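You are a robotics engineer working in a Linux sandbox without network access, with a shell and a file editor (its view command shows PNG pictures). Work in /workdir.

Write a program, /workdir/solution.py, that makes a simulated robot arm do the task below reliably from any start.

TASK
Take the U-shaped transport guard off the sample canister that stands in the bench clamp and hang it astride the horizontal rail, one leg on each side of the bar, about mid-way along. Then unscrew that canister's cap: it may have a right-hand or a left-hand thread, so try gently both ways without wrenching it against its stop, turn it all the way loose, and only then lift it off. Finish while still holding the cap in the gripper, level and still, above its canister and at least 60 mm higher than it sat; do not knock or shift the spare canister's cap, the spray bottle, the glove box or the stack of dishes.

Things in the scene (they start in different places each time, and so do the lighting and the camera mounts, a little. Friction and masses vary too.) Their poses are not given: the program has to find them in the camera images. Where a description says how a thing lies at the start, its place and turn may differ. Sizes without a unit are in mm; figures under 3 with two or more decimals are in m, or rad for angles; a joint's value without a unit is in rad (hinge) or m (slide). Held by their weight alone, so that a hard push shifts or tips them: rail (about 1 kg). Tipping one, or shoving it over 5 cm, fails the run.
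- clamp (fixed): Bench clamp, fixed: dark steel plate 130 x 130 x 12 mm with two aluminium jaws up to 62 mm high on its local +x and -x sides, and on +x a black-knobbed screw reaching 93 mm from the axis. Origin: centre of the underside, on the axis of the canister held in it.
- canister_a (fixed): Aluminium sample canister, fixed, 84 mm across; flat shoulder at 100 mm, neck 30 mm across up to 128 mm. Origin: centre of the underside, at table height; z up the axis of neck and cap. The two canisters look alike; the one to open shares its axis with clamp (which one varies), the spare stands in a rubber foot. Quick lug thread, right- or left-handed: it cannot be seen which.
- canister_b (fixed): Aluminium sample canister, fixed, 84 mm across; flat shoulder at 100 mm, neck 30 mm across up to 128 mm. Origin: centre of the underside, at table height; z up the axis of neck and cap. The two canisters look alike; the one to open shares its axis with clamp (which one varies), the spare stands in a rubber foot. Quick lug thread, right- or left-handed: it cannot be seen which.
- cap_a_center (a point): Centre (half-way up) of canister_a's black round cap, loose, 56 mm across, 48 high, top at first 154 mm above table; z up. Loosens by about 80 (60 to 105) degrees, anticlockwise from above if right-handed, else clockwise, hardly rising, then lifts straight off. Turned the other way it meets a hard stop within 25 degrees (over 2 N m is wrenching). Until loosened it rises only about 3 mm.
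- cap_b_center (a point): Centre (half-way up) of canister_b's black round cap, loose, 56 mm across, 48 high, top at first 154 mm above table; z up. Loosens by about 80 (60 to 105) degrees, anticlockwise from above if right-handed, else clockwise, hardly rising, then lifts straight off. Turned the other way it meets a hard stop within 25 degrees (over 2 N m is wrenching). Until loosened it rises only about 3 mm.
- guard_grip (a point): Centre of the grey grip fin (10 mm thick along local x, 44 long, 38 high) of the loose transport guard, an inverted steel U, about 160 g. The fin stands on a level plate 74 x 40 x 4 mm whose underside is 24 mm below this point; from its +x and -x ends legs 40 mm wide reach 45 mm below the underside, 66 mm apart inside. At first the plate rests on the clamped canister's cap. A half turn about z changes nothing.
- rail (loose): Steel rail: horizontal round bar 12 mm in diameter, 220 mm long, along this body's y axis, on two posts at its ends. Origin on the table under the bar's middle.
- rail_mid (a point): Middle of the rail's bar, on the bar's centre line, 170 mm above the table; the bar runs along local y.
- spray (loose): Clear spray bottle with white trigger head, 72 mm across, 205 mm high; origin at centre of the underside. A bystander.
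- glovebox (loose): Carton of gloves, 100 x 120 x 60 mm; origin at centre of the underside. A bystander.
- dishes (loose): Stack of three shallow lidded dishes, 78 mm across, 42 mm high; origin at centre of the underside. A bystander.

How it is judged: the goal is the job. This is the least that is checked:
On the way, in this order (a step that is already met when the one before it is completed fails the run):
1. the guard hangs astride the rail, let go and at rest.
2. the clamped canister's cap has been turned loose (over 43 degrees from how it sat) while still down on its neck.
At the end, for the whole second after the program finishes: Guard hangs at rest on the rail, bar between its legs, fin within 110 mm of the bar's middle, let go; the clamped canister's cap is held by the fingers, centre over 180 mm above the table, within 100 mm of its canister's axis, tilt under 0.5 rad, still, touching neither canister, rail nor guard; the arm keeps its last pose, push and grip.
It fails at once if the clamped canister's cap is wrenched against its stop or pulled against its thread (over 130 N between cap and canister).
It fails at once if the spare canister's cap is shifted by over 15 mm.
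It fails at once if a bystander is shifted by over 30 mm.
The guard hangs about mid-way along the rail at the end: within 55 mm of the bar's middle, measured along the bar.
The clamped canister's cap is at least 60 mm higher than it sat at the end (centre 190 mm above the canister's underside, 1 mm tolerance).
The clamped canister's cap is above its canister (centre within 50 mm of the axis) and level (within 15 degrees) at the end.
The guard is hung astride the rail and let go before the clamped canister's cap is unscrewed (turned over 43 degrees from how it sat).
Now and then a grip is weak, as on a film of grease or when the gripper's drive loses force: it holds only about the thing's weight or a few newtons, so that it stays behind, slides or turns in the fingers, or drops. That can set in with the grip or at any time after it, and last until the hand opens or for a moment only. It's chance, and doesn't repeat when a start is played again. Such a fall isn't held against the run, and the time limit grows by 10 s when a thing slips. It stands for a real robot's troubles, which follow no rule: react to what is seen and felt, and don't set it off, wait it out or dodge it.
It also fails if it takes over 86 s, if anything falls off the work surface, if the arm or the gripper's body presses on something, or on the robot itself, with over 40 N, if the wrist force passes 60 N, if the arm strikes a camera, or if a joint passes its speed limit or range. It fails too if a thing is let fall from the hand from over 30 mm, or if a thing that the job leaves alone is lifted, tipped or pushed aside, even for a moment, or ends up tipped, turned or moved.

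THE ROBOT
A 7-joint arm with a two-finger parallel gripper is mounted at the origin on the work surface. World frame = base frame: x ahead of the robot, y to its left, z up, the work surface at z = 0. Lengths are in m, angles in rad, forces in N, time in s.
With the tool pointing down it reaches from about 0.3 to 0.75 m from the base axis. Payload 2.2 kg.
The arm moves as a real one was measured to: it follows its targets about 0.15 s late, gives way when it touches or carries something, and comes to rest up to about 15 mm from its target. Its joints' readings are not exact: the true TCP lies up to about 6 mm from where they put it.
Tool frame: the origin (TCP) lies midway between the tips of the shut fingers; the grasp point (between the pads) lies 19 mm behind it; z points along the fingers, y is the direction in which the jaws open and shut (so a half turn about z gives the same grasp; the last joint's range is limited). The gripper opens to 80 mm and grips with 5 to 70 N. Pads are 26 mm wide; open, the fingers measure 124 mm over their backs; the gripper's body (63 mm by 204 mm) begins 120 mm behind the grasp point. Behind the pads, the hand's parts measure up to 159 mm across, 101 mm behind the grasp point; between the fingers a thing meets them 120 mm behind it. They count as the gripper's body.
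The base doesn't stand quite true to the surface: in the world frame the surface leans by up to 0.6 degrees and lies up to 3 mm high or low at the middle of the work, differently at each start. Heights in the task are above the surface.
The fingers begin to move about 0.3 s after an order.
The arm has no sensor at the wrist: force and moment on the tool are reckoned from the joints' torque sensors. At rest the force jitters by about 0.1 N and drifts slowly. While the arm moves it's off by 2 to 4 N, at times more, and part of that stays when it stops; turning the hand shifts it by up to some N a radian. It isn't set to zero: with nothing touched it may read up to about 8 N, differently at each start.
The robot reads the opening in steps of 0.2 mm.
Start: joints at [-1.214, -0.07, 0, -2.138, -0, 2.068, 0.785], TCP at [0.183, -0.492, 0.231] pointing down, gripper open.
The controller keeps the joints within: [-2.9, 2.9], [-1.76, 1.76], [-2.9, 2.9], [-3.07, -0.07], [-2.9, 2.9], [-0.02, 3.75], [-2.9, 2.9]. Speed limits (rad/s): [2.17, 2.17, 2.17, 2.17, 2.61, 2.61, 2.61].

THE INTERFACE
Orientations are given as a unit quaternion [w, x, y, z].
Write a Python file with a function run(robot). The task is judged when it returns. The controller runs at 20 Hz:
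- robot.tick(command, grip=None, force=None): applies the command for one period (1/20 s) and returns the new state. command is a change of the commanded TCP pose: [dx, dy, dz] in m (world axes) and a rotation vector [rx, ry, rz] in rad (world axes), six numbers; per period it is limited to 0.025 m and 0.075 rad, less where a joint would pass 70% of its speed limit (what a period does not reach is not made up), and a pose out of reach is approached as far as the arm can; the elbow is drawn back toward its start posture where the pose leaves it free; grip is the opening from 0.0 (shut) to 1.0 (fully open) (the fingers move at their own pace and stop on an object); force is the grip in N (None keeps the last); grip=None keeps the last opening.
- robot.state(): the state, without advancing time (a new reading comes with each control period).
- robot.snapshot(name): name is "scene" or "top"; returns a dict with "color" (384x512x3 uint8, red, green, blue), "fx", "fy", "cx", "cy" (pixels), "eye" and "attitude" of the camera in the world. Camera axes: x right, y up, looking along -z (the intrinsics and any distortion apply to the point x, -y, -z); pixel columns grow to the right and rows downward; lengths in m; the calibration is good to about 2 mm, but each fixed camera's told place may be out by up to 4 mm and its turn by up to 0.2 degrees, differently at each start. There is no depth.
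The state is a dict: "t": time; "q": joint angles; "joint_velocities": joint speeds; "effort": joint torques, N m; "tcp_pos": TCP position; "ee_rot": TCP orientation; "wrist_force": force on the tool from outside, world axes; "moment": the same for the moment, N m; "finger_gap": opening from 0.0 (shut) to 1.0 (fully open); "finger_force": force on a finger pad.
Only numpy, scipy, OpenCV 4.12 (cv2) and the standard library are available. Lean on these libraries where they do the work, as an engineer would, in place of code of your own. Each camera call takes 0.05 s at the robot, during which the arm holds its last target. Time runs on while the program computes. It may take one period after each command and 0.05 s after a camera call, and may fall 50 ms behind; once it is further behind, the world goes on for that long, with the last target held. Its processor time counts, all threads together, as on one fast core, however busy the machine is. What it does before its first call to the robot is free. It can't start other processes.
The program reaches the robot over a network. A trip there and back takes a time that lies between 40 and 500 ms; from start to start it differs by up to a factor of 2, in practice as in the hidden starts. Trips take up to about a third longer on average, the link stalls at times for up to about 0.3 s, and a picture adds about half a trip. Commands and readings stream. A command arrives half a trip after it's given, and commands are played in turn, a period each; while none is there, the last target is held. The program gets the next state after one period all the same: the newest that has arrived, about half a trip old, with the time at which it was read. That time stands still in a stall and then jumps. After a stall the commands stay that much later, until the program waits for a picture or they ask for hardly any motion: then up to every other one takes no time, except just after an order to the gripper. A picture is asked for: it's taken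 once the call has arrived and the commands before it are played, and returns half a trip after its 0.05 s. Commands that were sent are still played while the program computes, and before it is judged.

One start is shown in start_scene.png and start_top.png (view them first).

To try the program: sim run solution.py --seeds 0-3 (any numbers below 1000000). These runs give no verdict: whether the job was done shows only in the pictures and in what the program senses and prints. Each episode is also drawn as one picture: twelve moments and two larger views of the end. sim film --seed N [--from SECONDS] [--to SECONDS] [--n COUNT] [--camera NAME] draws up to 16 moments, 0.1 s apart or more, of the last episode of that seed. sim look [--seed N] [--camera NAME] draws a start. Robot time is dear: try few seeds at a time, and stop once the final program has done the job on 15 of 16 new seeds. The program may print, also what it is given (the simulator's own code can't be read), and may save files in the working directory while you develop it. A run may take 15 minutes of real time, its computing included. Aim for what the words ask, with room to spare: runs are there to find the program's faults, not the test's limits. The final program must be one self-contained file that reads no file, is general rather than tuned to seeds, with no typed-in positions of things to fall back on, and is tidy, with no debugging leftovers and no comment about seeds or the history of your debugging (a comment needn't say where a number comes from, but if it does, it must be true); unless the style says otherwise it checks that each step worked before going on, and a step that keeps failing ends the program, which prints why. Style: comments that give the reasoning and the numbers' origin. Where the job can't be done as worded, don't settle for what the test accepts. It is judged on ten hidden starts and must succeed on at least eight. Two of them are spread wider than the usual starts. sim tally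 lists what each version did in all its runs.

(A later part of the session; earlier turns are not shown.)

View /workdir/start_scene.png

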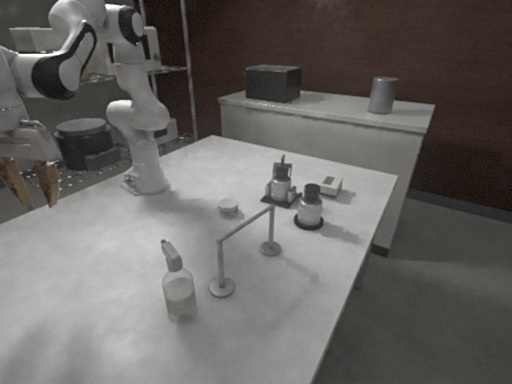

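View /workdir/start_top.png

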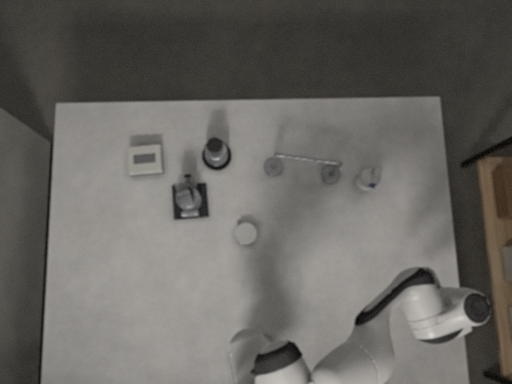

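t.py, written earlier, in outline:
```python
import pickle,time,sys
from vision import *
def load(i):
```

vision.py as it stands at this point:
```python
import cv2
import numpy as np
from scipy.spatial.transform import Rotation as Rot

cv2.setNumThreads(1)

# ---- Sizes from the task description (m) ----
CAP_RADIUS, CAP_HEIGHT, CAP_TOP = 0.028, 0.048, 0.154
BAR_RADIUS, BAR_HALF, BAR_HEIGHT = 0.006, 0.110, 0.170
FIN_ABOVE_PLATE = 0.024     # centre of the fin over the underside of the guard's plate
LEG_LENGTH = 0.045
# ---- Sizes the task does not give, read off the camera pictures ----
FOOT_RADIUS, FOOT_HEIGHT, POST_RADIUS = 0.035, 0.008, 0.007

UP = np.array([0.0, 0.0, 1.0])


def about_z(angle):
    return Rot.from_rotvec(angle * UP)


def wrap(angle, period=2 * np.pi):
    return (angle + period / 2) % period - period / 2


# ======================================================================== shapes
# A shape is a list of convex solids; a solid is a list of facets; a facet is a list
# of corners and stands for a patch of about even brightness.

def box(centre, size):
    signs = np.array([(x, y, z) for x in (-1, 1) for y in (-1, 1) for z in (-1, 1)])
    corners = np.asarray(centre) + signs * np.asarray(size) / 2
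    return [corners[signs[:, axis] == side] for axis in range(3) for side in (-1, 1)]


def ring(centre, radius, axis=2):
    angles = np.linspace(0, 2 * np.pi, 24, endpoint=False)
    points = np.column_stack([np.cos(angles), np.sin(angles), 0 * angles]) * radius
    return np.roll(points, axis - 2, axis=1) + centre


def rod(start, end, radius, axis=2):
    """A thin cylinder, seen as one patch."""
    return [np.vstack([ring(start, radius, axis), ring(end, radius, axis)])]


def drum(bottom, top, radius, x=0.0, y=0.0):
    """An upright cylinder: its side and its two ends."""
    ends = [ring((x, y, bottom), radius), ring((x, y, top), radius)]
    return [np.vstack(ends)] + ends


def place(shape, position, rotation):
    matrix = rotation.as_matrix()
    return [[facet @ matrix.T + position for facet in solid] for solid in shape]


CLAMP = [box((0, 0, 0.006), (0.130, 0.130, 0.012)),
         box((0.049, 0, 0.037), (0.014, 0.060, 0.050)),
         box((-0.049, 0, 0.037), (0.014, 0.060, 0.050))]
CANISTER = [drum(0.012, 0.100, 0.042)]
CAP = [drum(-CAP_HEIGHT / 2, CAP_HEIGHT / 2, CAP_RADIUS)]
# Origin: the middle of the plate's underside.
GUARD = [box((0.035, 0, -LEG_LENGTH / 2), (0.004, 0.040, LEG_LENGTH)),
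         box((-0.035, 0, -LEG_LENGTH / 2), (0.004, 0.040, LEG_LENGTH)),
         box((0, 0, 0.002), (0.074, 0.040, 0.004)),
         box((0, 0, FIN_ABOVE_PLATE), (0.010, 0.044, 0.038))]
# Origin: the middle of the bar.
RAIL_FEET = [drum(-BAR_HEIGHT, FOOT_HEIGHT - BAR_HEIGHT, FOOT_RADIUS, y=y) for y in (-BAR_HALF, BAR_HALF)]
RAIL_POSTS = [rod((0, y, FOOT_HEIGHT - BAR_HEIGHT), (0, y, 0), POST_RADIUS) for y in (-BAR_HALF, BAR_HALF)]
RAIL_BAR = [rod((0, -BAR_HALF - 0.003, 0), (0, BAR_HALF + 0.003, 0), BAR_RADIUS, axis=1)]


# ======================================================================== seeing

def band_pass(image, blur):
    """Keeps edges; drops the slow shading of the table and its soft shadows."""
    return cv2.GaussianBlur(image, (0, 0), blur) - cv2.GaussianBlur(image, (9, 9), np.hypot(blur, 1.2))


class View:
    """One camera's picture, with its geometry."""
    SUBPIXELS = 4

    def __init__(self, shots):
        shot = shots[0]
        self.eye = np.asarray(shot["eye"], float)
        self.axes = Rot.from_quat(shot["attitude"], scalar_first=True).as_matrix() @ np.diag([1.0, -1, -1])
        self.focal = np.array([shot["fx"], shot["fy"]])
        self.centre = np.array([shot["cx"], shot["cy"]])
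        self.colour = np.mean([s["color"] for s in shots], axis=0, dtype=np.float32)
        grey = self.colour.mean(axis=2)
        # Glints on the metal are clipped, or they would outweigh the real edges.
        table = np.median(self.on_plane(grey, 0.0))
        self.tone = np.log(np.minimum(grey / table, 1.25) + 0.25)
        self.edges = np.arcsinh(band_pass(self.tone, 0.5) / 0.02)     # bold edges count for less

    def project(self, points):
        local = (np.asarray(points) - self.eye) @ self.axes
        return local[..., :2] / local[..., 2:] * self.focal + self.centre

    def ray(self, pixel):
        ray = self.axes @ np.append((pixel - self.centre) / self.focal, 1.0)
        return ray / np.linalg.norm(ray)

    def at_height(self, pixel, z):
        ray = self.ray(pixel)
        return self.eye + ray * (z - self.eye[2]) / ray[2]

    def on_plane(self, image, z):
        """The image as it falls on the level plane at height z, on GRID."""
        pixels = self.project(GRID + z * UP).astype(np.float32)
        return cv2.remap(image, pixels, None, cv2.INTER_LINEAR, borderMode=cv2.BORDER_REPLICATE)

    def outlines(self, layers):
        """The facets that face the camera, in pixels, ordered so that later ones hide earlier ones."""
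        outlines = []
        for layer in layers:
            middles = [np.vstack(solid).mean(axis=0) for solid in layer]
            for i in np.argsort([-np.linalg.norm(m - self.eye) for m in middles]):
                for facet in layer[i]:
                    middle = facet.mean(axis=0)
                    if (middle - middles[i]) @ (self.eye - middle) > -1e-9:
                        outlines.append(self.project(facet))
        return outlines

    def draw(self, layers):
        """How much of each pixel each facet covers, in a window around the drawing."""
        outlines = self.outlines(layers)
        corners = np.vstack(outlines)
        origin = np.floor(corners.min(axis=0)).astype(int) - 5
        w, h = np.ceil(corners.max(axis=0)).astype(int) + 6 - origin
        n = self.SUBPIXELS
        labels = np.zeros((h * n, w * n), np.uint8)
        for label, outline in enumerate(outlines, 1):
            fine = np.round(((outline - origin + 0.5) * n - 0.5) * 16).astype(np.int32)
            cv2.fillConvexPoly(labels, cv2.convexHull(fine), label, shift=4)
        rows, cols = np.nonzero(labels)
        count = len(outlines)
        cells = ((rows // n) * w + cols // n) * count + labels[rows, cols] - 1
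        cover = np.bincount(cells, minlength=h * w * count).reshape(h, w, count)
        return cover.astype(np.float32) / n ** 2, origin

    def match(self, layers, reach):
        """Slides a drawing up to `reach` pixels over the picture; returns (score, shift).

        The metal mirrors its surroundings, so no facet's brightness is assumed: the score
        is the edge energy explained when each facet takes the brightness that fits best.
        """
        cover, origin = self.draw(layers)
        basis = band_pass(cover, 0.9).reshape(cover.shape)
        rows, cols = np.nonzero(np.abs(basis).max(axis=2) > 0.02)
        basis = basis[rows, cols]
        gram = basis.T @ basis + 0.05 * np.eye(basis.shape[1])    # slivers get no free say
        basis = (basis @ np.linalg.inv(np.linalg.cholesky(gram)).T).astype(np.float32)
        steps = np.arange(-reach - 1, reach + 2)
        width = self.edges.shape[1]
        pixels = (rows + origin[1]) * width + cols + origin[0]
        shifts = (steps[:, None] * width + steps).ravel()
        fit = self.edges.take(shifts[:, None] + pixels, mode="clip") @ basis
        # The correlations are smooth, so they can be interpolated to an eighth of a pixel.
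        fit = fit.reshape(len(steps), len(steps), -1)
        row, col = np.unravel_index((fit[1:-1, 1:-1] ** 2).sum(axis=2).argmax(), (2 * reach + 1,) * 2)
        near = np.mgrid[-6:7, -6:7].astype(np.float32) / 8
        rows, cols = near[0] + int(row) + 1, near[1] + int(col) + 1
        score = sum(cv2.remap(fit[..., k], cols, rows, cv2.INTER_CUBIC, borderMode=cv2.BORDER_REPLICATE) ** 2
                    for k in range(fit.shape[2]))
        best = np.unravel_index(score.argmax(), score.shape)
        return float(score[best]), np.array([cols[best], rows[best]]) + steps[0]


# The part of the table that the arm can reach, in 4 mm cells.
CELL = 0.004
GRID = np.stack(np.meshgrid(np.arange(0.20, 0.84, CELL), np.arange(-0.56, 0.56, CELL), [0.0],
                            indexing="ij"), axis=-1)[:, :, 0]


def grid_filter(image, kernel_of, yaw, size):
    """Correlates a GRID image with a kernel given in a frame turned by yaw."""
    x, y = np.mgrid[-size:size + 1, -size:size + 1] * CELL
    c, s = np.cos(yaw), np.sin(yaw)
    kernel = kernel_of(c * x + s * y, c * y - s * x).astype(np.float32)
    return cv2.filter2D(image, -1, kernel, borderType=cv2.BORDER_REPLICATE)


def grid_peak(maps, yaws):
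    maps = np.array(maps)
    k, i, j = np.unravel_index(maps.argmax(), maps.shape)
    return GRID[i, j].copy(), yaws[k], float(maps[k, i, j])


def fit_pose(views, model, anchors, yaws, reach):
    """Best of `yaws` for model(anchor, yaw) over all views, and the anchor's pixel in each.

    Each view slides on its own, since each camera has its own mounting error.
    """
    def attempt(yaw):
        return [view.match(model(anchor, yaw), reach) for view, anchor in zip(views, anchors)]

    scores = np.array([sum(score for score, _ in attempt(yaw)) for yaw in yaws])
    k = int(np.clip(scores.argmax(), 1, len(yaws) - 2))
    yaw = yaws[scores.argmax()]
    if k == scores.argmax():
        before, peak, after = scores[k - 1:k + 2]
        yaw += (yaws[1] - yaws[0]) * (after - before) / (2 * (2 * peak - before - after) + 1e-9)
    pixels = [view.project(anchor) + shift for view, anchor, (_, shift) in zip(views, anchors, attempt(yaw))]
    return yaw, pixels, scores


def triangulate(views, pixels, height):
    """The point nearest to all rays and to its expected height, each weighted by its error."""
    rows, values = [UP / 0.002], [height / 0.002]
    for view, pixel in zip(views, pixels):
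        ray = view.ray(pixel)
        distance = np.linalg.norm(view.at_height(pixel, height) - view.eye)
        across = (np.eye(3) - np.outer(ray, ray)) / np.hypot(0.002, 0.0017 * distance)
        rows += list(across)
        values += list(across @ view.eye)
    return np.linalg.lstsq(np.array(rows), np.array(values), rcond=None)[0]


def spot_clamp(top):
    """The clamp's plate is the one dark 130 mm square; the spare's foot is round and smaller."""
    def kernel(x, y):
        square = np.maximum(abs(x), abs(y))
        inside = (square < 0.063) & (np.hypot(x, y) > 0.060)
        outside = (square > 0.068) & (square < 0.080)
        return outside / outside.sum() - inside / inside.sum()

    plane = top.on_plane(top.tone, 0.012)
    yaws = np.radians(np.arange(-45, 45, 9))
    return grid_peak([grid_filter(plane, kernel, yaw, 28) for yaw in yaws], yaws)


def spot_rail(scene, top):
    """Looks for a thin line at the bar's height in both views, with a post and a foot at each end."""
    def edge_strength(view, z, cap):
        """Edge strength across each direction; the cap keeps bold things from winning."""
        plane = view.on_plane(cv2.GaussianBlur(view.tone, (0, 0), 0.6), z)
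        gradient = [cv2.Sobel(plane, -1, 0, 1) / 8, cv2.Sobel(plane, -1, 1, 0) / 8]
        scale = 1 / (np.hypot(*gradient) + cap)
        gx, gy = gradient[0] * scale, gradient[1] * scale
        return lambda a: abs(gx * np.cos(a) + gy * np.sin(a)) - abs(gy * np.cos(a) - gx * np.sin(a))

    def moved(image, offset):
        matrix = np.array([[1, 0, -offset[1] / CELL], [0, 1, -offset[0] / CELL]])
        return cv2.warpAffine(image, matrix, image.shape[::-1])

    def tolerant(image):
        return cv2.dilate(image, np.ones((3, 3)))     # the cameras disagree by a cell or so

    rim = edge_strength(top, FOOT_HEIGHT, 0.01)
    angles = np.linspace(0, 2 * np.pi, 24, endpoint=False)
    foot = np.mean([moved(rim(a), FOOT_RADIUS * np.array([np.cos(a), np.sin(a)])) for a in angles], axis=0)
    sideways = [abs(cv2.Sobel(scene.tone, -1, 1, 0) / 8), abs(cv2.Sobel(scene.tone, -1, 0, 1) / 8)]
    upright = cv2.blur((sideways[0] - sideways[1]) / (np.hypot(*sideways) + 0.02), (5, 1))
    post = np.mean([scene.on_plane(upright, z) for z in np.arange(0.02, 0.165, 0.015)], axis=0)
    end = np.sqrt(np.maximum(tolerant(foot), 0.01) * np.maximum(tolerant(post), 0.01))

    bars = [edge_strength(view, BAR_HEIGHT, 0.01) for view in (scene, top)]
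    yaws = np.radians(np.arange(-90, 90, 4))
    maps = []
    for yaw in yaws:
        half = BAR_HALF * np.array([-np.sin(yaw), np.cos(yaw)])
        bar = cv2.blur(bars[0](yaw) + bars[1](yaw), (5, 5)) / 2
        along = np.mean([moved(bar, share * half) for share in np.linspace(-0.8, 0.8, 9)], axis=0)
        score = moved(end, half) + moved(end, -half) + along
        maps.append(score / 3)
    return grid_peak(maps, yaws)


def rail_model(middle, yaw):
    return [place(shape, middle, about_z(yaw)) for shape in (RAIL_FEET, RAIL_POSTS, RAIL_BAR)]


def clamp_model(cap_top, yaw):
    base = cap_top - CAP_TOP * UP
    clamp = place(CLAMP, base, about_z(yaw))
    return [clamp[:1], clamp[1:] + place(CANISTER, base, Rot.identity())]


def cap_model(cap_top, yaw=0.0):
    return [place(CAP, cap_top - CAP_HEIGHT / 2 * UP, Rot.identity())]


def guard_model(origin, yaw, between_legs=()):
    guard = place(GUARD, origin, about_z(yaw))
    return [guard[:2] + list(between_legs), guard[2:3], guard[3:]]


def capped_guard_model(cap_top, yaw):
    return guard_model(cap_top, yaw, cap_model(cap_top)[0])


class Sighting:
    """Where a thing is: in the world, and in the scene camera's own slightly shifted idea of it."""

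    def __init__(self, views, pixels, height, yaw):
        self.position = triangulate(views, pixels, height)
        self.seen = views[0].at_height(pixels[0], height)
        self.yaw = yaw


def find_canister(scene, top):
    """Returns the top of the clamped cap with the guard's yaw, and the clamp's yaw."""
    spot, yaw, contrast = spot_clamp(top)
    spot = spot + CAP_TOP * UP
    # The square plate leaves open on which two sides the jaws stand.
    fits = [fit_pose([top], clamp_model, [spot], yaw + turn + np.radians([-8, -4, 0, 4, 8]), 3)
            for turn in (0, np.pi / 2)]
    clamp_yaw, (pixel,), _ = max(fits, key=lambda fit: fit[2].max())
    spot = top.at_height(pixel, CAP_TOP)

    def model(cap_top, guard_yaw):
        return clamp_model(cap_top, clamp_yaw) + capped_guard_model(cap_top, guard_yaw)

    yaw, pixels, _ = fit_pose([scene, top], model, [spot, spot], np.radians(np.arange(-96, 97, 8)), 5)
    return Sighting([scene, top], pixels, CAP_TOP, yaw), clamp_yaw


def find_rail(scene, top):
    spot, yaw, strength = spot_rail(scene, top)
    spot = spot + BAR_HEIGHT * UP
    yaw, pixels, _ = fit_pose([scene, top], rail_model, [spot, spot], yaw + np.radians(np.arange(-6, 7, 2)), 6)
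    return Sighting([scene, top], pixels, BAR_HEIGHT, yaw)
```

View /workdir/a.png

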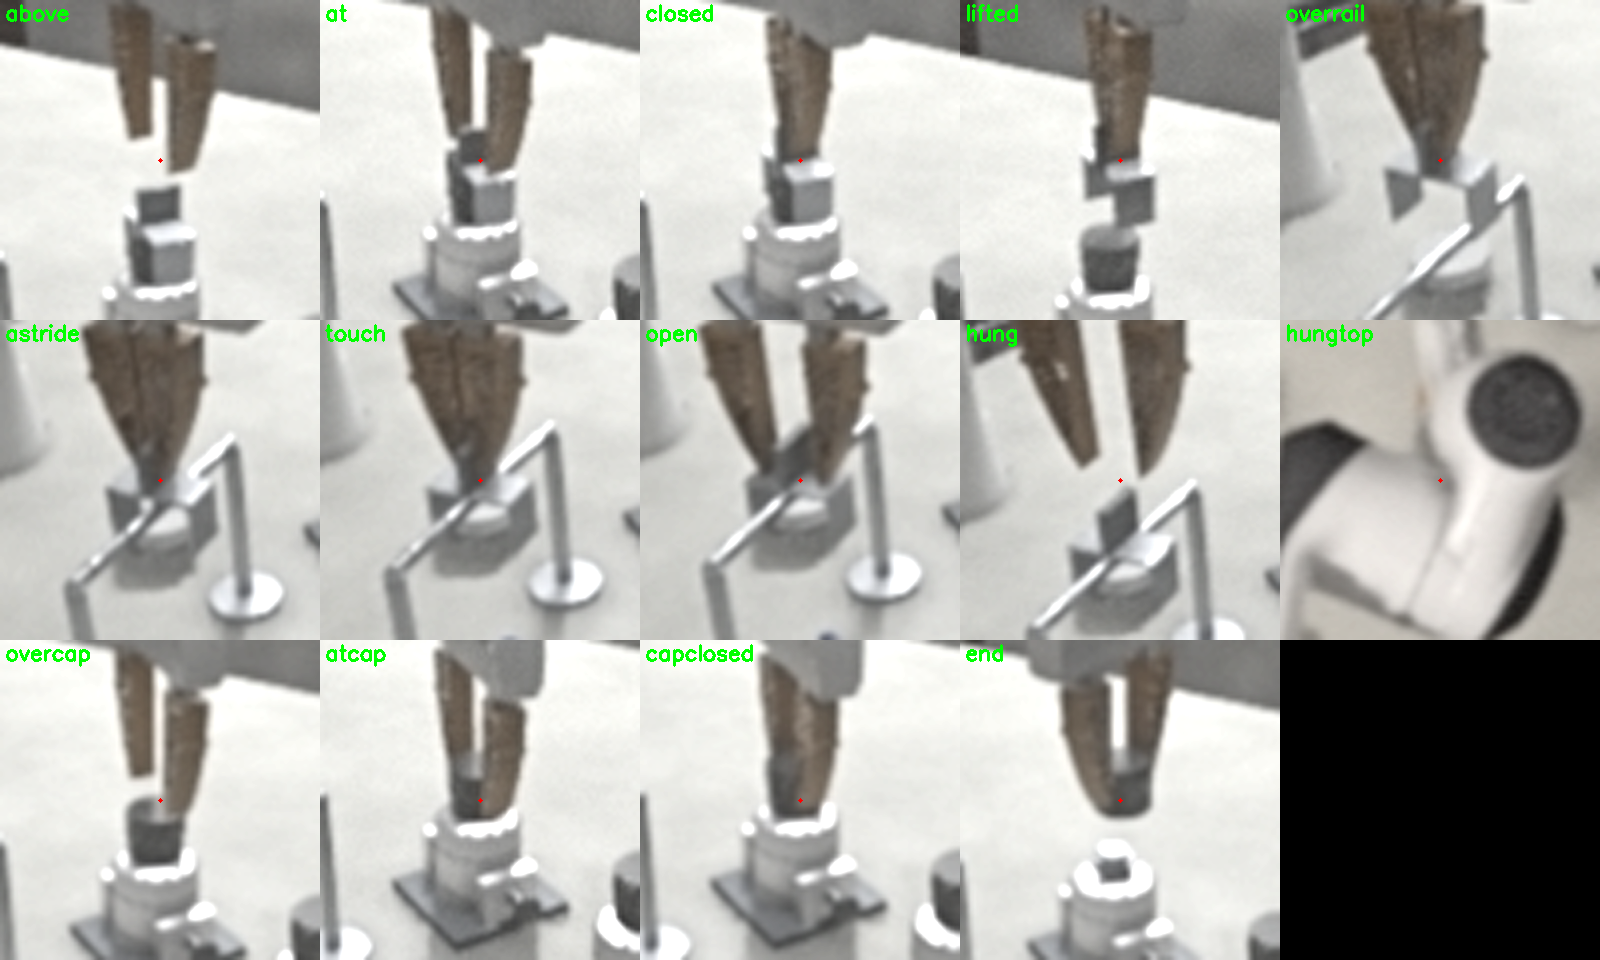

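```bash
cd /workdir; cat > t4.py <<'E'
from t import *
from scipy.optimize import minimize
L,S=pickle.load(open('exp0.pkl','rb'))
print([ (round(np.degrees(l['q'][6]),1),round(l['effort'][6],2)) for l in L if l['tag'] in('turn1','pull')][::2])
print(np.std([l['effort'][6] for l in L if l['tag']=='close'][:20]))
def fingers(s,p):
    w0,t0,w1,t1,w2,t2=p; g=s['finger_gap']*.04; out=[]
    for side in(-1,1):
        sec=[np.array([(x*w/2,side*(g+y*t),-z) for x in(-1,1) for y in(0,1)]) for z,w,t in((0,w0,t0),(.04,w1,t1),(.08,w2,t2))]
        out+= [[np.vstack(sec)]]
    return [place(out,s['tcp_pos'],Rot.from_quat(s['ee_rot'],scalar_first=True))]
VS=[]
for n,d,s in S:
    if n=='hungtop':continue
    v=View([d]); c=v.colour; ch=(c[...,0]-c[...,2])/(c.sum(2)+30); v.e0=v.edges; v.e1=np.arcsinh(band_pass(ch,.5)/.01); v.ch=ch; VS.append((n,v,s))
for mode in('e0','e1'):
    for n,v,s in VS: v.edges=getattr(v,mode)
    f=lambda p:-sum(v.match(fingers(s,p*1e-3),3)[0] for n,v,s in VS)
    r=minimize(f,[20,6,26,15,28,22],method='Powell',options=dict(xtol=.3,ftol=.002,maxfev=400),bounds=[(3,40)]*6); print(mode,r.x.round(1))
    T=[]
    for n,v,s in VS:
        m=fingers(s,r.x*1e-3); sc,sh=v.match(m,4); print(n,round(sc),sh)
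        d=v.at_height(v.project(s['tcp_pos'])+sh,s['tcp_pos'][2])-s['tcp_pos']
        T.append(overlay(v,[place(m[0],d,Rot.identity())],v.project(s['tcp_pos']+.03*UP),64,4))
    T.append(cv2.resize(cv2.getRectSubPix(VS[0][1].ch,(64,64),tuple(VS[0][1].project(VS[0][2]['tcp_pos']))),(256,256))[...,None].repeat(3,2).__mul__(1500).clip(0,255).astype(np.uint8))
    cv2.imwrite(mode+'.png',np.vstack([np.hstack(T[:7]),np.hstack(T[7:14])]))
cv2.imwrite('a.png',np.vstack([cv2.imread('e0.png'),cv2.imread('e1.png')]))
E
OPENBLAS_NUM_THREADS=1 python3 t4.py | sed 's/np.float64//g'
```

View /workdir/a.png

```text
[((-0.2), (-0.03)), ((-0.2), (-0.08)), ((-0.8), (-0.11)), ((-2.1), (-0.09)), ((-3.6), (-0.08)), ((-5.3), (-0.09)), ((-6.0), (-0.1)), ((-8.7), (-0.01)), ((-9.9), (-0.07)), ((-10.7), (-0.15)), ((-12.1), (-0.12)), ((-13.7), (-0.15)), ((-15.4), (-0.13)), ((-17.1), (-0.11)), ((-18.7), (-0.09)), ((-20.3), (-0.07)), ((-22.2), (-0.06)), ((-24.1), (-0.01)), ((-25.8), (-0.03)), ((-27.6), (-0.02)), ((-29.3), (0.01)), ((-31.0), (-0.01)), ((-32.8), (-0.04)), ((-34.5), (-0.05)), ((-36.3), (-0.07)), ((-38.0), (-0.08)), ((-39.7), (-0.09)), ((-41.3), (-0.12)), ((-43.2), (-0.1)), ((-44.9), (-0.11)), ((-46.5), (-0.14)), ((-48.3), (-0.15)), ((-50.1), (-0.13)), ((-51.8), (-0.14)), ((-53.6), (-0.05)), ((-55.3), (-0.02)), ((-56.9), (-0.05)), ((-58.8), (-0.05)), ((-60.6), (-0.02)), ((-62.3), (-0.03)), ((-64.1), (-0.06)), ((-65.8), (-0.07)), ((-67.5), (-0.11)), ((-69.1), (-0.05)), ((-71.0), (0.02)), ((-72.8), (-0.05)), ((-74.5), (-0.03)), ((-76.2), (-0.07)), ((-77.8), (-0.08)), ((-79.7), (-0.06)), ((-80.6), (-0.07)), ((-83.2), (-0.13)), ((-84.8), (-0.15)), ((-86.5), (-0.2)), ((-88.2), (-0.18)), ((-90.1), (-0.22)), ((-91.8), (-0.17)), ((-93.5), (-0.17)), ((-95.3), (-0.22)), ((-97.0), (-0.19)), ((-98.7), (-0.21)), ((-100.4), (-0.18)), ((-102.2), (-0.18)), ((-103.7), (-0.19)), ((-105.6), (-0.17)), ((-107.2), (-0.18)), ((-109.1), (-0.21)), ((-110.8), (-0.21)), ((-112.5), (-0.22)), ((-114.2), (-0.29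)), ((-115.9), (-0.33)), ((-117.5), (-0.35)), ((-119.2), (-0.55)), ((-120.1), (-0.66)), ((-120.3), (-0.73)), ((-120.4), (-0.72)), ((-120.4), (-0.75)), ((-120.4), (-0.74)), ((-120.4), (-0.72)), ((-120.4), (-0.7)), ((-120.4), (-0.71)), ((-120.5), (-0.68)), ((-120.5), (-0.68)), ((-120.5), (-0.64)), ((-120.5), (-0.63)), ((-120.5), (-0.64)), ((-120.6), (-0.43)), ((-121.1), (-0.1)), ((-121.3), (-0.13)), ((-121.3), (-0.11)), ((-121.4), (-0.11)), ((-121.4), (-0.11)), ((-121.4), (-0.13)), ((-121.4), (-0.08)), ((-121.4), (-0.14)), ((-121.4), (-0.15)), ((-121.4), (-0.19)), ((-121.4), (-0.19)), ((-121.4), (-0.19)), ((-121.4), (-0.21)), ((-121.4), (-0.18)), ((-121.4), (-0.16)), ((-121.4), (-0.11)), ((-121.4), (-0.11)), ((-121.4), (-0.12))]
0.013459101072247669
e0 [20.5  6.9 11.8  9.4 23.4 37.3]
above 1291 [ 0.   -2.25]
at 983 [ 0.   -3.25]
closed 389 [-0.125 -2.25 ]
lifted 343 [-0.25 -0.25]
overrail 582 [ 0.  -2.5]
astride 531 [-0.125 -2.5  ]
touch 561 [-0.25 -2.5 ]
open 1005 [-0.25 -2.75]
hung 1623 [-0.25 -4.25]
overcap 1225 [-0.125 -2.125]
atcap 723 [-0.375 -3.75 ]
capclosed 306 [-0.625  0.   ]
end 891 [-0.125 -2.375]
e1 [17.9  6.1 12.  12.  19.5 36.9]
above 92 [ 0.125 -2.375]
at 54 [-0.125 -3.375]
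closed 21 [ 0.   -2.75]
lifted 20 [ 0.    -1.625]
overrail 21 [-0.25  -3.125]
astride 23 [-0.375 -2.75 ]
touch 23 [-0.375 -2.625]
open 62 [-0.5  -3.25]
hung 84 [-0.375 -4.375]
overcap 79 [-0.125 -2.375]
atcap 42 [-0.375 -4.75 ]
capclosed 13 [-0.5  -1.25]
end 29 [-0.125 -3.125]
```

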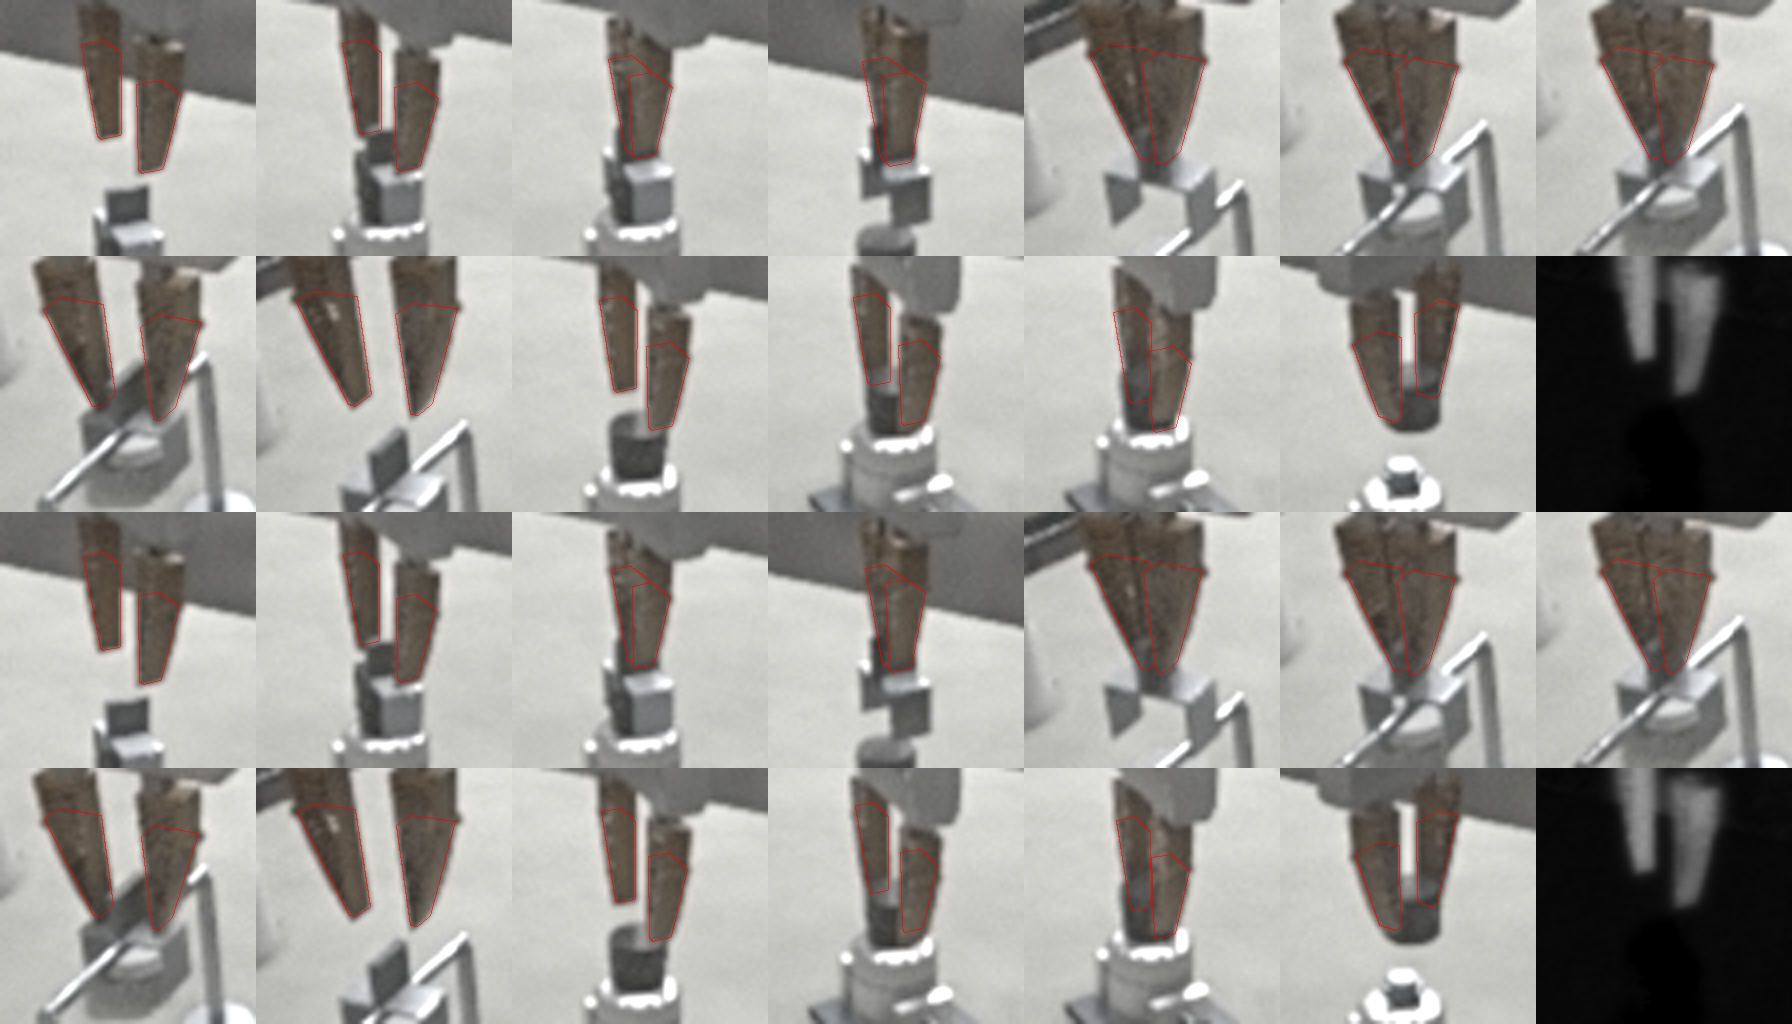

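```bash
cd /workdir; python3 - <<'E'
s=open('vision.py').read()
a=s.index("def triangulate"); b=s.index("def spot_clamp")
s=s[:a]+s[b:]
a=s.index("class Sighting"); b=s.index("def find_canister")
s=s[:a]+'''class Sighting:
    """A point of known height and a yaw, as the scene camera and the top camera see them."""

    def __init__(self, views, pixels, height, yaw):
        self.rays = [(view.eye, view.ray(pixel)) for view, pixel in zip(views, pixels)]
        self.height, self.yaw = height, yaw
        self.seen = views[0].at_height(pixels[0], height)     # by the scene camera alone
        self.position = self.locate()

    def locate(self, hand_shift=None, height=None, height_error=0.003):
        """Least-squares position in the arm's coordinates.

        Each ray is good to some 4 mm (the camera's and the arm's stated errors). Once it is
        known how far off the scene camera sees the hand, its ray is good to about 1 mm.
        """
        rows = [UP / height_error]
        values = [(self.height if height is None else height) / height_error]
        corrections = [(0.0, 0.004) if hand_shift is None else (hand_shift, 0.001), (0.0, 0.0045)]
        for (eye, ray), (shift, error) in zip(self.rays, corrections):
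            across = (np.eye(3) - np.outer(ray, ray)) / error
            rows += list(across)
            values += list(across @ (eye - shift))
        return np.linalg.lstsq(np.array(rows), np.array(values), rcond=None)[0]


def finger_model(state):
    """The last 80 mm of the two wedge-shaped fingers, where the joints' readings put them."""
    half_gap = state["finger_gap"] * FULL_OPENING / 2
    fingers = [[np.array([(x * width / 2, side * (half_gap + y * thickness), -back)
                          for back, width, thickness in FINGER_SECTIONS for x in (-1, 1) for y in (0, 1)])]
               for side in (-1, 1)]
    return place(fingers, state["tcp_pos"], Rot.from_quat(state["ee_rot"], scalar_first=True))


'''+s[b:]
s=s.replace("LEG_LENGTH = 0.045\n","LEG_LENGTH, PLATE_THICKNESS = 0.045, 0.004\nFULL_OPENING = 0.080\n").replace("0.035, 0.008, 0.007\n","0.035, 0.008, 0.007\nFINGER_SECTIONS = [(0.0, 0.020, 0.007), (0.080, 0.023, 0.037)]     # behind the tip, width, thickness\n")
s=s.replace('''    def on_plane(self''','''    def displacement(self, point, shift):
        """The step square to the line of sight that moves a point's image by `shift` pixels."""
        return self.eye + self.ray(self.project(point) + shift) * np.linalg.norm(point - self.eye) - point

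    def on_plane(self''')
open('vision.py','w').write(s)
E
cat > control.py <<'E'


# ======================================================================== moving

PERIOD = 0.05
LEVEL = np.diag([1.0, 1.0, 0.0])
TRAVEL_HEIGHT = 0.275


class GiveUp(Exception):
    pass


def tool_rotation(yaw, pitch=0.0):
    return about_z(yaw) * Rot.from_rotvec([np.pi, 0, 0]) * Rot.from_rotvec([0, pitch, 0])


def last_joint(position, yaw):
    return np.pi / 4 + np.arctan2(position[1], position[0]) - yaw


def nearest_yaw(position, yaw, joint=0.0):
    return yaw + np.pi * np.round((last_joint(position, yaw) - joint) / np.pi)


class Arm:
    GAIN = 2.0

    def __init__(self, robot):
        self.robot = robot
        self.state = robot.state()
        self.fresh = True
        self.goal = self.position.copy()
        self.yaw, self.pitch = self.heading, 0.0
        self.trim, self.twist = np.zeros(3), np.zeros(3)
        self.sent = self.position.copy(), self.rotation

    @property
    def position(self):
        return np.asarray(self.state["tcp_pos"])

    @property
    def rotation(self):
        return Rot.from_quat(self.state["ee_rot"], scalar_first=True)

    @property
    def heading(self):
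        jaw = self.rotation.apply([0, 1, 0])
        return np.arctan2(jaw[0], -jaw[1])

    @property
    def gap(self):
        return self.state["finger_gap"] * FULL_OPENING

    @property
    def support(self):
        return self.state["wrist_force"][2]

    def step(self, servo=None, **grip):
        rotation = tool_rotation(self.yaw, self.pitch)
        if servo is not None and self.fresh:
            error = servo @ (self.goal - self.position)
            self.trim = np.clip(self.trim + self.GAIN * PERIOD * np.clip(error, -0.01, 0.01), -0.025, 0.025)
            self.twist = np.clip(self.twist + self.GAIN * PERIOD * (rotation * self.rotation.inv()).as_rotvec(), -0.06, 0.06)
        position, rotation = self.goal + self.trim, Rot.from_rotvec(self.twist) * rotation
        command = np.concatenate([position - self.sent[0], (rotation * self.sent[1].inv()).as_rotvec()])
        self.sent = position, rotation
        before = self.state["t"]
        self.state = self.robot.tick(command, **grip)
        self.fresh = self.state["t"] > before

    def wait(self, seconds):
        end = self.state["t"] + seconds
        while self.state["t"] < end:
            self.step()

    def move(self, goal, yaw=None, pitch=None, speed=0.33, servo=None, abort=lambda: False):
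        start = np.array([*self.goal, self.yaw, self.pitch])
        change = np.array([*goal, self.yaw if yaw is None else yaw, self.pitch if pitch is None else pitch]) - start
        distance = np.linalg.norm(change[:3])
        seconds = max(np.pi / 2 * max(distance / speed, np.linalg.norm(change[3:]) / 1.1), 2.2 * np.sqrt(distance), 0.1)
        for phase in np.linspace(0, np.pi, int(np.ceil(seconds / PERIOD)) + 1)[1:]:
            pose = start + change * (1 - np.cos(phase)) / 2
            self.goal, self.yaw, self.pitch = pose[:3], pose[3], pose[4]
            self.step(servo)
            if abort():
                return False
        return True

    def still(self):
        return self.fresh and np.abs(self.state["joint_velocities"]).max() < 0.02

    def settle(self, tolerance=0.0015, timeout=2.0):
        self.wait(0.3)
        end = self.state["t"] + timeout
        while self.state["t"] < end:
            if np.linalg.norm(self.goal - self.position) < tolerance and self.still():
                return
            self.step(np.eye(3))

    def pause(self):
        self.wait(0.25)
        end = self.state["t"] + 1.0
        while not self.still() and self.state["t"] < end:
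            self.step()

    def travel(self, goal, yaw, pitch=0.0, **how):
        """Up, across and down."""
        if self.goal[2] < TRAVEL_HEIGHT - 0.02:
            if not self.move([*self.goal[:2], TRAVEL_HEIGHT], servo=LEVEL, **how):
                return False
        return self.move([*goal[:2], max(goal[2], TRAVEL_HEIGHT)], yaw, pitch, **how) and self.move(goal, **how)

    def descend(self, floor, slow_below, abort=lambda: False):
        """Lowers until something bears; returns the TCP's height there, None if nothing."""
        history = []
        while self.goal[2] > floor and not abort():
            if self.fresh:
                speed = np.clip(0.018 + 2.5 * (self.goal[2] - slow_below), 0.018, 0.05)
                self.goal = self.goal - speed * PERIOD * UP
            self.step(LEVEL)
            if self.fresh:
                history.append((self.position[2], self.support))
            height, force = np.array(history or [(0, 0)]).T
            above = force[height > height[-1] + 0.0015][-10:]
            rest = np.median(above) if len(above) else force[0]
            if force[-1] - rest > 4.0 and len(force) > 3 and height[-4] - height[-1] < 0.0015 or force[-1] - rest > 10:
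                self.goal = self.goal + 0.005 * UP
                self.wait(0.25)
                self.trim[2] += self.goal[2] - self.position[2]
                self.goal[2] = self.position[2]
                return self.position[2]
        return None

    def grip(self, opening, force=None):
        """Orders the fingers and waits until they have stopped."""
        self.step(grip=opening / FULL_OPENING, force=force)
        self.wait(0.45)
        for _ in range(15):
            gap = self.gap
            self.wait(0.12)
            if abs(self.gap - gap) < 0.0005:
                break

    def look(self, camera="scene", frames=1):
        return View([self.robot.snapshot(camera) for _ in range(frames)])


# ======================================================================== the job

FIN_OPENING = 0.044


class Job:
    def __init__(self, robot):
        self.arm = arm = Arm(robot)
        self.scene, self.top = arm.look("scene", 2), arm.look("top", 2)
        self.canister, self.clamp_yaw = find_canister(self.scene, self.top)
        self.rail = find_rail(self.scene, self.top)
        self.cap_top = CAP_TOP
        self.log("found", self.canister.position, self.canister.yaw, self.rail.position, self.rail.yaw)

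    def log(self, *what):
        print("%.1f" % self.arm.state["t"], *[np.round(w, 4) if not isinstance(w, str) and w is not None else w for w in what])

    def hand_shift(self):
        arm = self.arm
        arm.pause()
        view = arm.look()
        score, shift = view.match([finger_model(arm.state)], 6)
        self.log("hand", score, shift)
        return view.displacement(arm.position, shift)

    def take_guard(self):
        arm, guard = self.arm, self.canister
        yaw = nearest_yaw(guard.position, guard.yaw + np.pi / 2)
        arm.step(grip=FIN_OPENING / FULL_OPENING)
        arm.travel(guard.position + 0.070 * UP, yaw)
        shift = self.hand_shift()
        target = guard.locate(shift)
        arm.move(target + 0.060 * UP)
        arm.settle(0.003)
        touch = arm.descend(target[2] - 0.025, target[2] + 0.012)
        self.cap_top = touch - PLATE_THICKNESS
        self.log("touch", target, arm.position, guard.locate(shift, self.cap_top, 0.001))
        arm.grip(0, 40)
        self.log("closed", arm.gap, arm.position)
        arm.move([*arm.goal[:2], TRAVEL_HEIGHT], speed=0.10, servo=LEVEL)
        return arm.gap > 0.005

    def hang_guard(self):
        arm, rail = self.arm, self.rail
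        yaw = nearest_yaw(rail.position, rail.yaw + np.pi / 2, arm.state["q"][6] / 2)
        across = about_z(rail.yaw).apply([1, 0, 0])
        if not arm.travel([*rail.position[:2], TRAVEL_HEIGHT - 0.015], yaw, speed=0.25, abort=lambda: arm.gap < 0.005):
            return False
        arm.pause()
        view = arm.look()
        held = arm.position - PLATE_THICKNESS * UP
        guard = place(GUARD, held, arm.rotation * tool_rotation(np.pi / 2).inv())
        score, pixels = view.match([guard[:2], guard[2:3], guard[3:] + finger_model(arm.state)], 6)
        shift = view.displacement(held, pixels)
        reach = BAR_RADIUS + PLATE_THICKNESS
        target = rail.locate(shift, BAR_HEIGHT + self.cap_top - CAP_TOP, 0.0025) + reach * UP
        self.log("rail", score, pixels, target)
        arm.move([*target[:2], target[2] + 0.060])
        arm.settle(0.003)
        for _ in range(2):
            touch = arm.descend(target[2] - 0.025, target[2] + 0.010)
            target = rail.locate(shift, touch - reach, 0.001) + reach * UP
            miss = (target - arm.position) @ across
            self.log("bar", arm.position, target, miss)
            if abs(miss) < 0.003:
                break
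            arm.move(arm.goal + 0.015 * UP)
            arm.move(target + 0.015 * UP)
            arm.settle(0.002, 1.0)
        arm.grip(FIN_OPENING)
        arm.move([*arm.goal[:2], TRAVEL_HEIGHT], speed=0.15, servo=LEVEL)
        return True

    def turn(self, direction, limit):
        """Returns the angle turned and whether a stop was met."""
        arm = self.arm
        start = arm.state["q"][6]
        rest = arm.state["effort"][6]
        first, peak = arm.yaw, 0
        while True:
            turned = direction * (start - arm.state["q"][6])
            torque = direction * (rest - arm.state["effort"][6])
            if torque > 0.5 or turned > limit:
                break
            if arm.fresh:
                arm.yaw += direction * 0.25 * PERIOD
            arm.step()
        arm.yaw = first + direction * (turned + 0.0)
        arm.step()
        arm.move(arm.goal, arm.yaw - direction * 0.05)
        arm.pause()
        self.log("turned", direction, np.degrees(turned), torque)
        return turned, torque > 0.5

    def take_cap(self):
        arm, canister = self.arm, self.canister
        ray = canister.rays[0][1]
        yaw = nearest_yaw(canister.position, np.arctan2(ray[1], ray[0]) + np.pi / 2)
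        joint = last_joint(canister.position, yaw)
        yaw += joint - np.clip(joint, -0.4, 0.4)
        arm.step(grip=1.0)
        arm.travel([*canister.position[:2], self.cap_top + 0.050], yaw)
        shift = self.hand_shift()
        arm.look("top")
        target = canister.locate(shift, self.cap_top, 0.001)
        arm.move(target + 0.015 * UP)
        arm.settle(0.002)
        if arm.descend(target[2] - 0.034, -1) is not None:
            raise GiveUp("hit cap")
        arm.settle(0.002, 1.0)
        before = arm.position
        arm.grip(0, 20)
        self.log("cap", target, arm.gap, arm.rotation.inv().apply(arm.position - before))
        arm.look()
        turned, stopped = self.turn(1, np.radians(120))
        if stopped and turned < np.radians(45):
            self.turn(-1, np.radians(120) + turned)
        arm.trim += arm.goal - arm.position
        arm.goal = arm.position.copy()
        rest, low = arm.support, arm.position[2]
        arm.look()
        ok = arm.move(arm.goal + 0.1 * UP, speed=0.05, servo=LEVEL, abort=lambda: rest - arm.support > 22)
        arm.pause()
        arm.look()
        self.log("lift", ok * 1, arm.gap, arm.position[2] - low)


def run(robot):
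    job = Job(robot)
    if job.take_guard() and job.hang_guard():
        job.take_cap()
    else:
        print("LOST GUARD")
        job.arm.wait(1)
E
cat > devtail.py <<'E'

import pickle as _pk
_run=run
class _Spy:
    def __init__(s,r): s.r=r; s.L=[]; s.S=[]; s.c=np.zeros(6); s.last=r.state()
    def state(s): return s.r.state()
    def tick(s,c,**k):
        s.c=s.c+c; s.last=s.r.tick(c,**k); s.L.append(dict(s.last,c=s.c)); return s.last
    def snapshot(s,n):
        d=s.r.snapshot(n); s.S.append((n,d,s.last)); return d
def run(robot):
    spy=_Spy(robot)
    try: _run(spy)
    finally:
        fn='runs/%d.pkl'%int(abs(spy.S[0][1]['eye'][0]*1e6)); print('FILE',fn); _pk.dump((spy.L,spy.S),open(fn,'wb'))
E
mkdir -p runs; cat > go.sh <<'E'
#!/bin/bash
# go.sh seeds [extra-file]
cat vision.py control.py > solution.py; cat solution.py $2 devtail.py > dev.py
sim run dev.py --seeds $1 > log 2>&1
awk '/^seed [0-9]+:/{s=$2; gsub(":","",s)} /FILE/{system("mv "$2" runs/s"s".pkl"); next} !/printed:/{sub(/\(forces smoothed.*limit\)/,""); print}' log
E
chmod +x go.sh; ./go.sh 1-4
```

```text
seed 1: ran (54.13 s, 1.0 s of it while the program computed)
  peaks : {'wrist_N': 6.94, 'joint_speed': 0.31}
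    0.0 found [ 0.4803 -0.2554  0.1523] 0.0041 [0.5443 0.3048 0.1681] -0.0606
    7.8 hand 2269.7949 [ 0.875 -0.25 ]
    11.2 touch [ 0.4795 -0.2603  0.1505] [ 0.48   -0.2607  0.1614] [ 0.4849 -0.2656  0.1563]
    12.2 closed 0.0081 [ 0.4815 -0.2614  0.1618]
    19.2 rail 382.5452 [-0.375  0.   ] [0.5477 0.2998 0.1776]
    24.4 bar [0.5483 0.3003 0.1833] [0.5505 0.293  0.1815] 0.0027
    31.1 hand 1115.854 [ 1.   -0.25]
    36.4 cap [ 0.4846 -0.2658  0.1563] 0.0533 [ 0.0004  0.0002 -0.    ]
    38.4 turned 1 14.9772 0.5337
    49.0 turned -1 132.0631 0.5591
    52.7 lift 1 0.0533 0.0946
seed 2: ran (53.51 s, 1.24 s of it while the program computed)
  peaks : {'wrist_N': 10.29, 'joint_speed': 0.38}
    0.0 found [0.4782 0.2735 0.1547] -0.0018 [ 0.4965 -0.0652  0.17  ] -0.2711
    8.1 hand 356.2561 [-0.5  -4.25]
    11.5 touch [0.4832 0.2638 0.143 ] [0.4827 0.263  0.1615] [0.4924 0.2461 0.1541]
    12.7 closed 0.0081 [0.4833 0.2639 0.1617]
    18.1 rail 1385.8918 [ 1.125 -0.625] [ 0.4955 -0.0716  0.1808]
    23.6 bar [ 0.4969 -0.0717  0.1811] [ 0.4953 -0.0714  0.1807] -0.0016
    29.2 hand 346.575 [-0.25  -0.625]
    35.5 cap [0.4804 0.2666 0.1568] 0.0533 [ 0.0012 -0.0042  0.0027]
    37.8 turned 1 14.1375 0.5861
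    48.3 turned -1 130.9479 0.5016
    52.0 lift 1 0.0533 0.0926
seed 3: ran (50.49 s, 1.26 s of it while the program computed)
  peaks : {'wrist_N': 12.38, 'joint_speed': 0.4}
    0.0 found [0.4555 0.178  0.1519] 0.0515 [ 0.5953 -0.2498  0.17  ] -0.1299
    8.2 hand 254.552 [-0.25 -5.5 ]
    12.0 touch [0.465  0.1625 0.1345] [0.4651 0.1619 0.1571] [0.4768 0.1422 0.1484]
    13.0 closed 0.0081 [0.4657 0.1628 0.1575]
    19.3 rail 730.8641 [ 5.    -1.625] [ 0.5878 -0.2591  0.1782]
    24.2 bar [ 0.5888 -0.2596  0.1807] [ 0.5894 -0.2611  0.1803] 0.0008
    30.5 hand 407.9597 [-0.5    0.125]
    35.7 cap [0.4599 0.1727 0.1521] 0.0533 [ 0.0033 -0.0077 -0.0002]
    36.7 turned 1 0.0014 0.8086
    45.5 turned -1 108.6062 0.5257
    49.0 lift 1 0.0533 0.0938
seed 4: ran (51.84 s, 1.14 s of it while the program computed)
  peaks : {'wrist_N': 12.59, 'joint_speed': 0.46}
    0.0 found [0.5198 0.1628 0.1546] -0.2785 [ 0.5009 -0.2117  0.1717] -0.1987
    7.5 hand 1092.478 [-0.625 -1.625]
    12.3 touch [0.5232 0.1605 0.1512] [0.5238 0.161  0.1637] [0.5287 0.1505 0.1582]
    13.2 closed 0.0081 [0.525  0.1611 0.1639]
    18.9 rail 868.1041 [-0.125 -0.75 ] [ 0.5035 -0.2132  0.185 ]
    24.1 bar [ 0.5039 -0.2135  0.1867] [ 0.5047 -0.2144  0.1864] 0.0009
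    29.8 hand 447.9455 [-0.625 -1.5  ]
    36.1 cap [0.5284 0.151  0.1583] 0.0533 [ 0.0021 -0.007   0.0021]
    37.2 turned 1 -0.0028 0.5105
    46.7 turned -1 120.3515 0.5092
    50.3 lift 1 0.0533 0.0922
seed 1 drawn, picture: /workdir/pics/film_21_1.png
seed 2 drawn, picture: /workdir/pics/film_21_2.png
seed 3 drawn, picture: /workdir/pics/film_21_3.png
seed 4 drawn, picture: /workdir/pics/film_21_4.png
4 run
```

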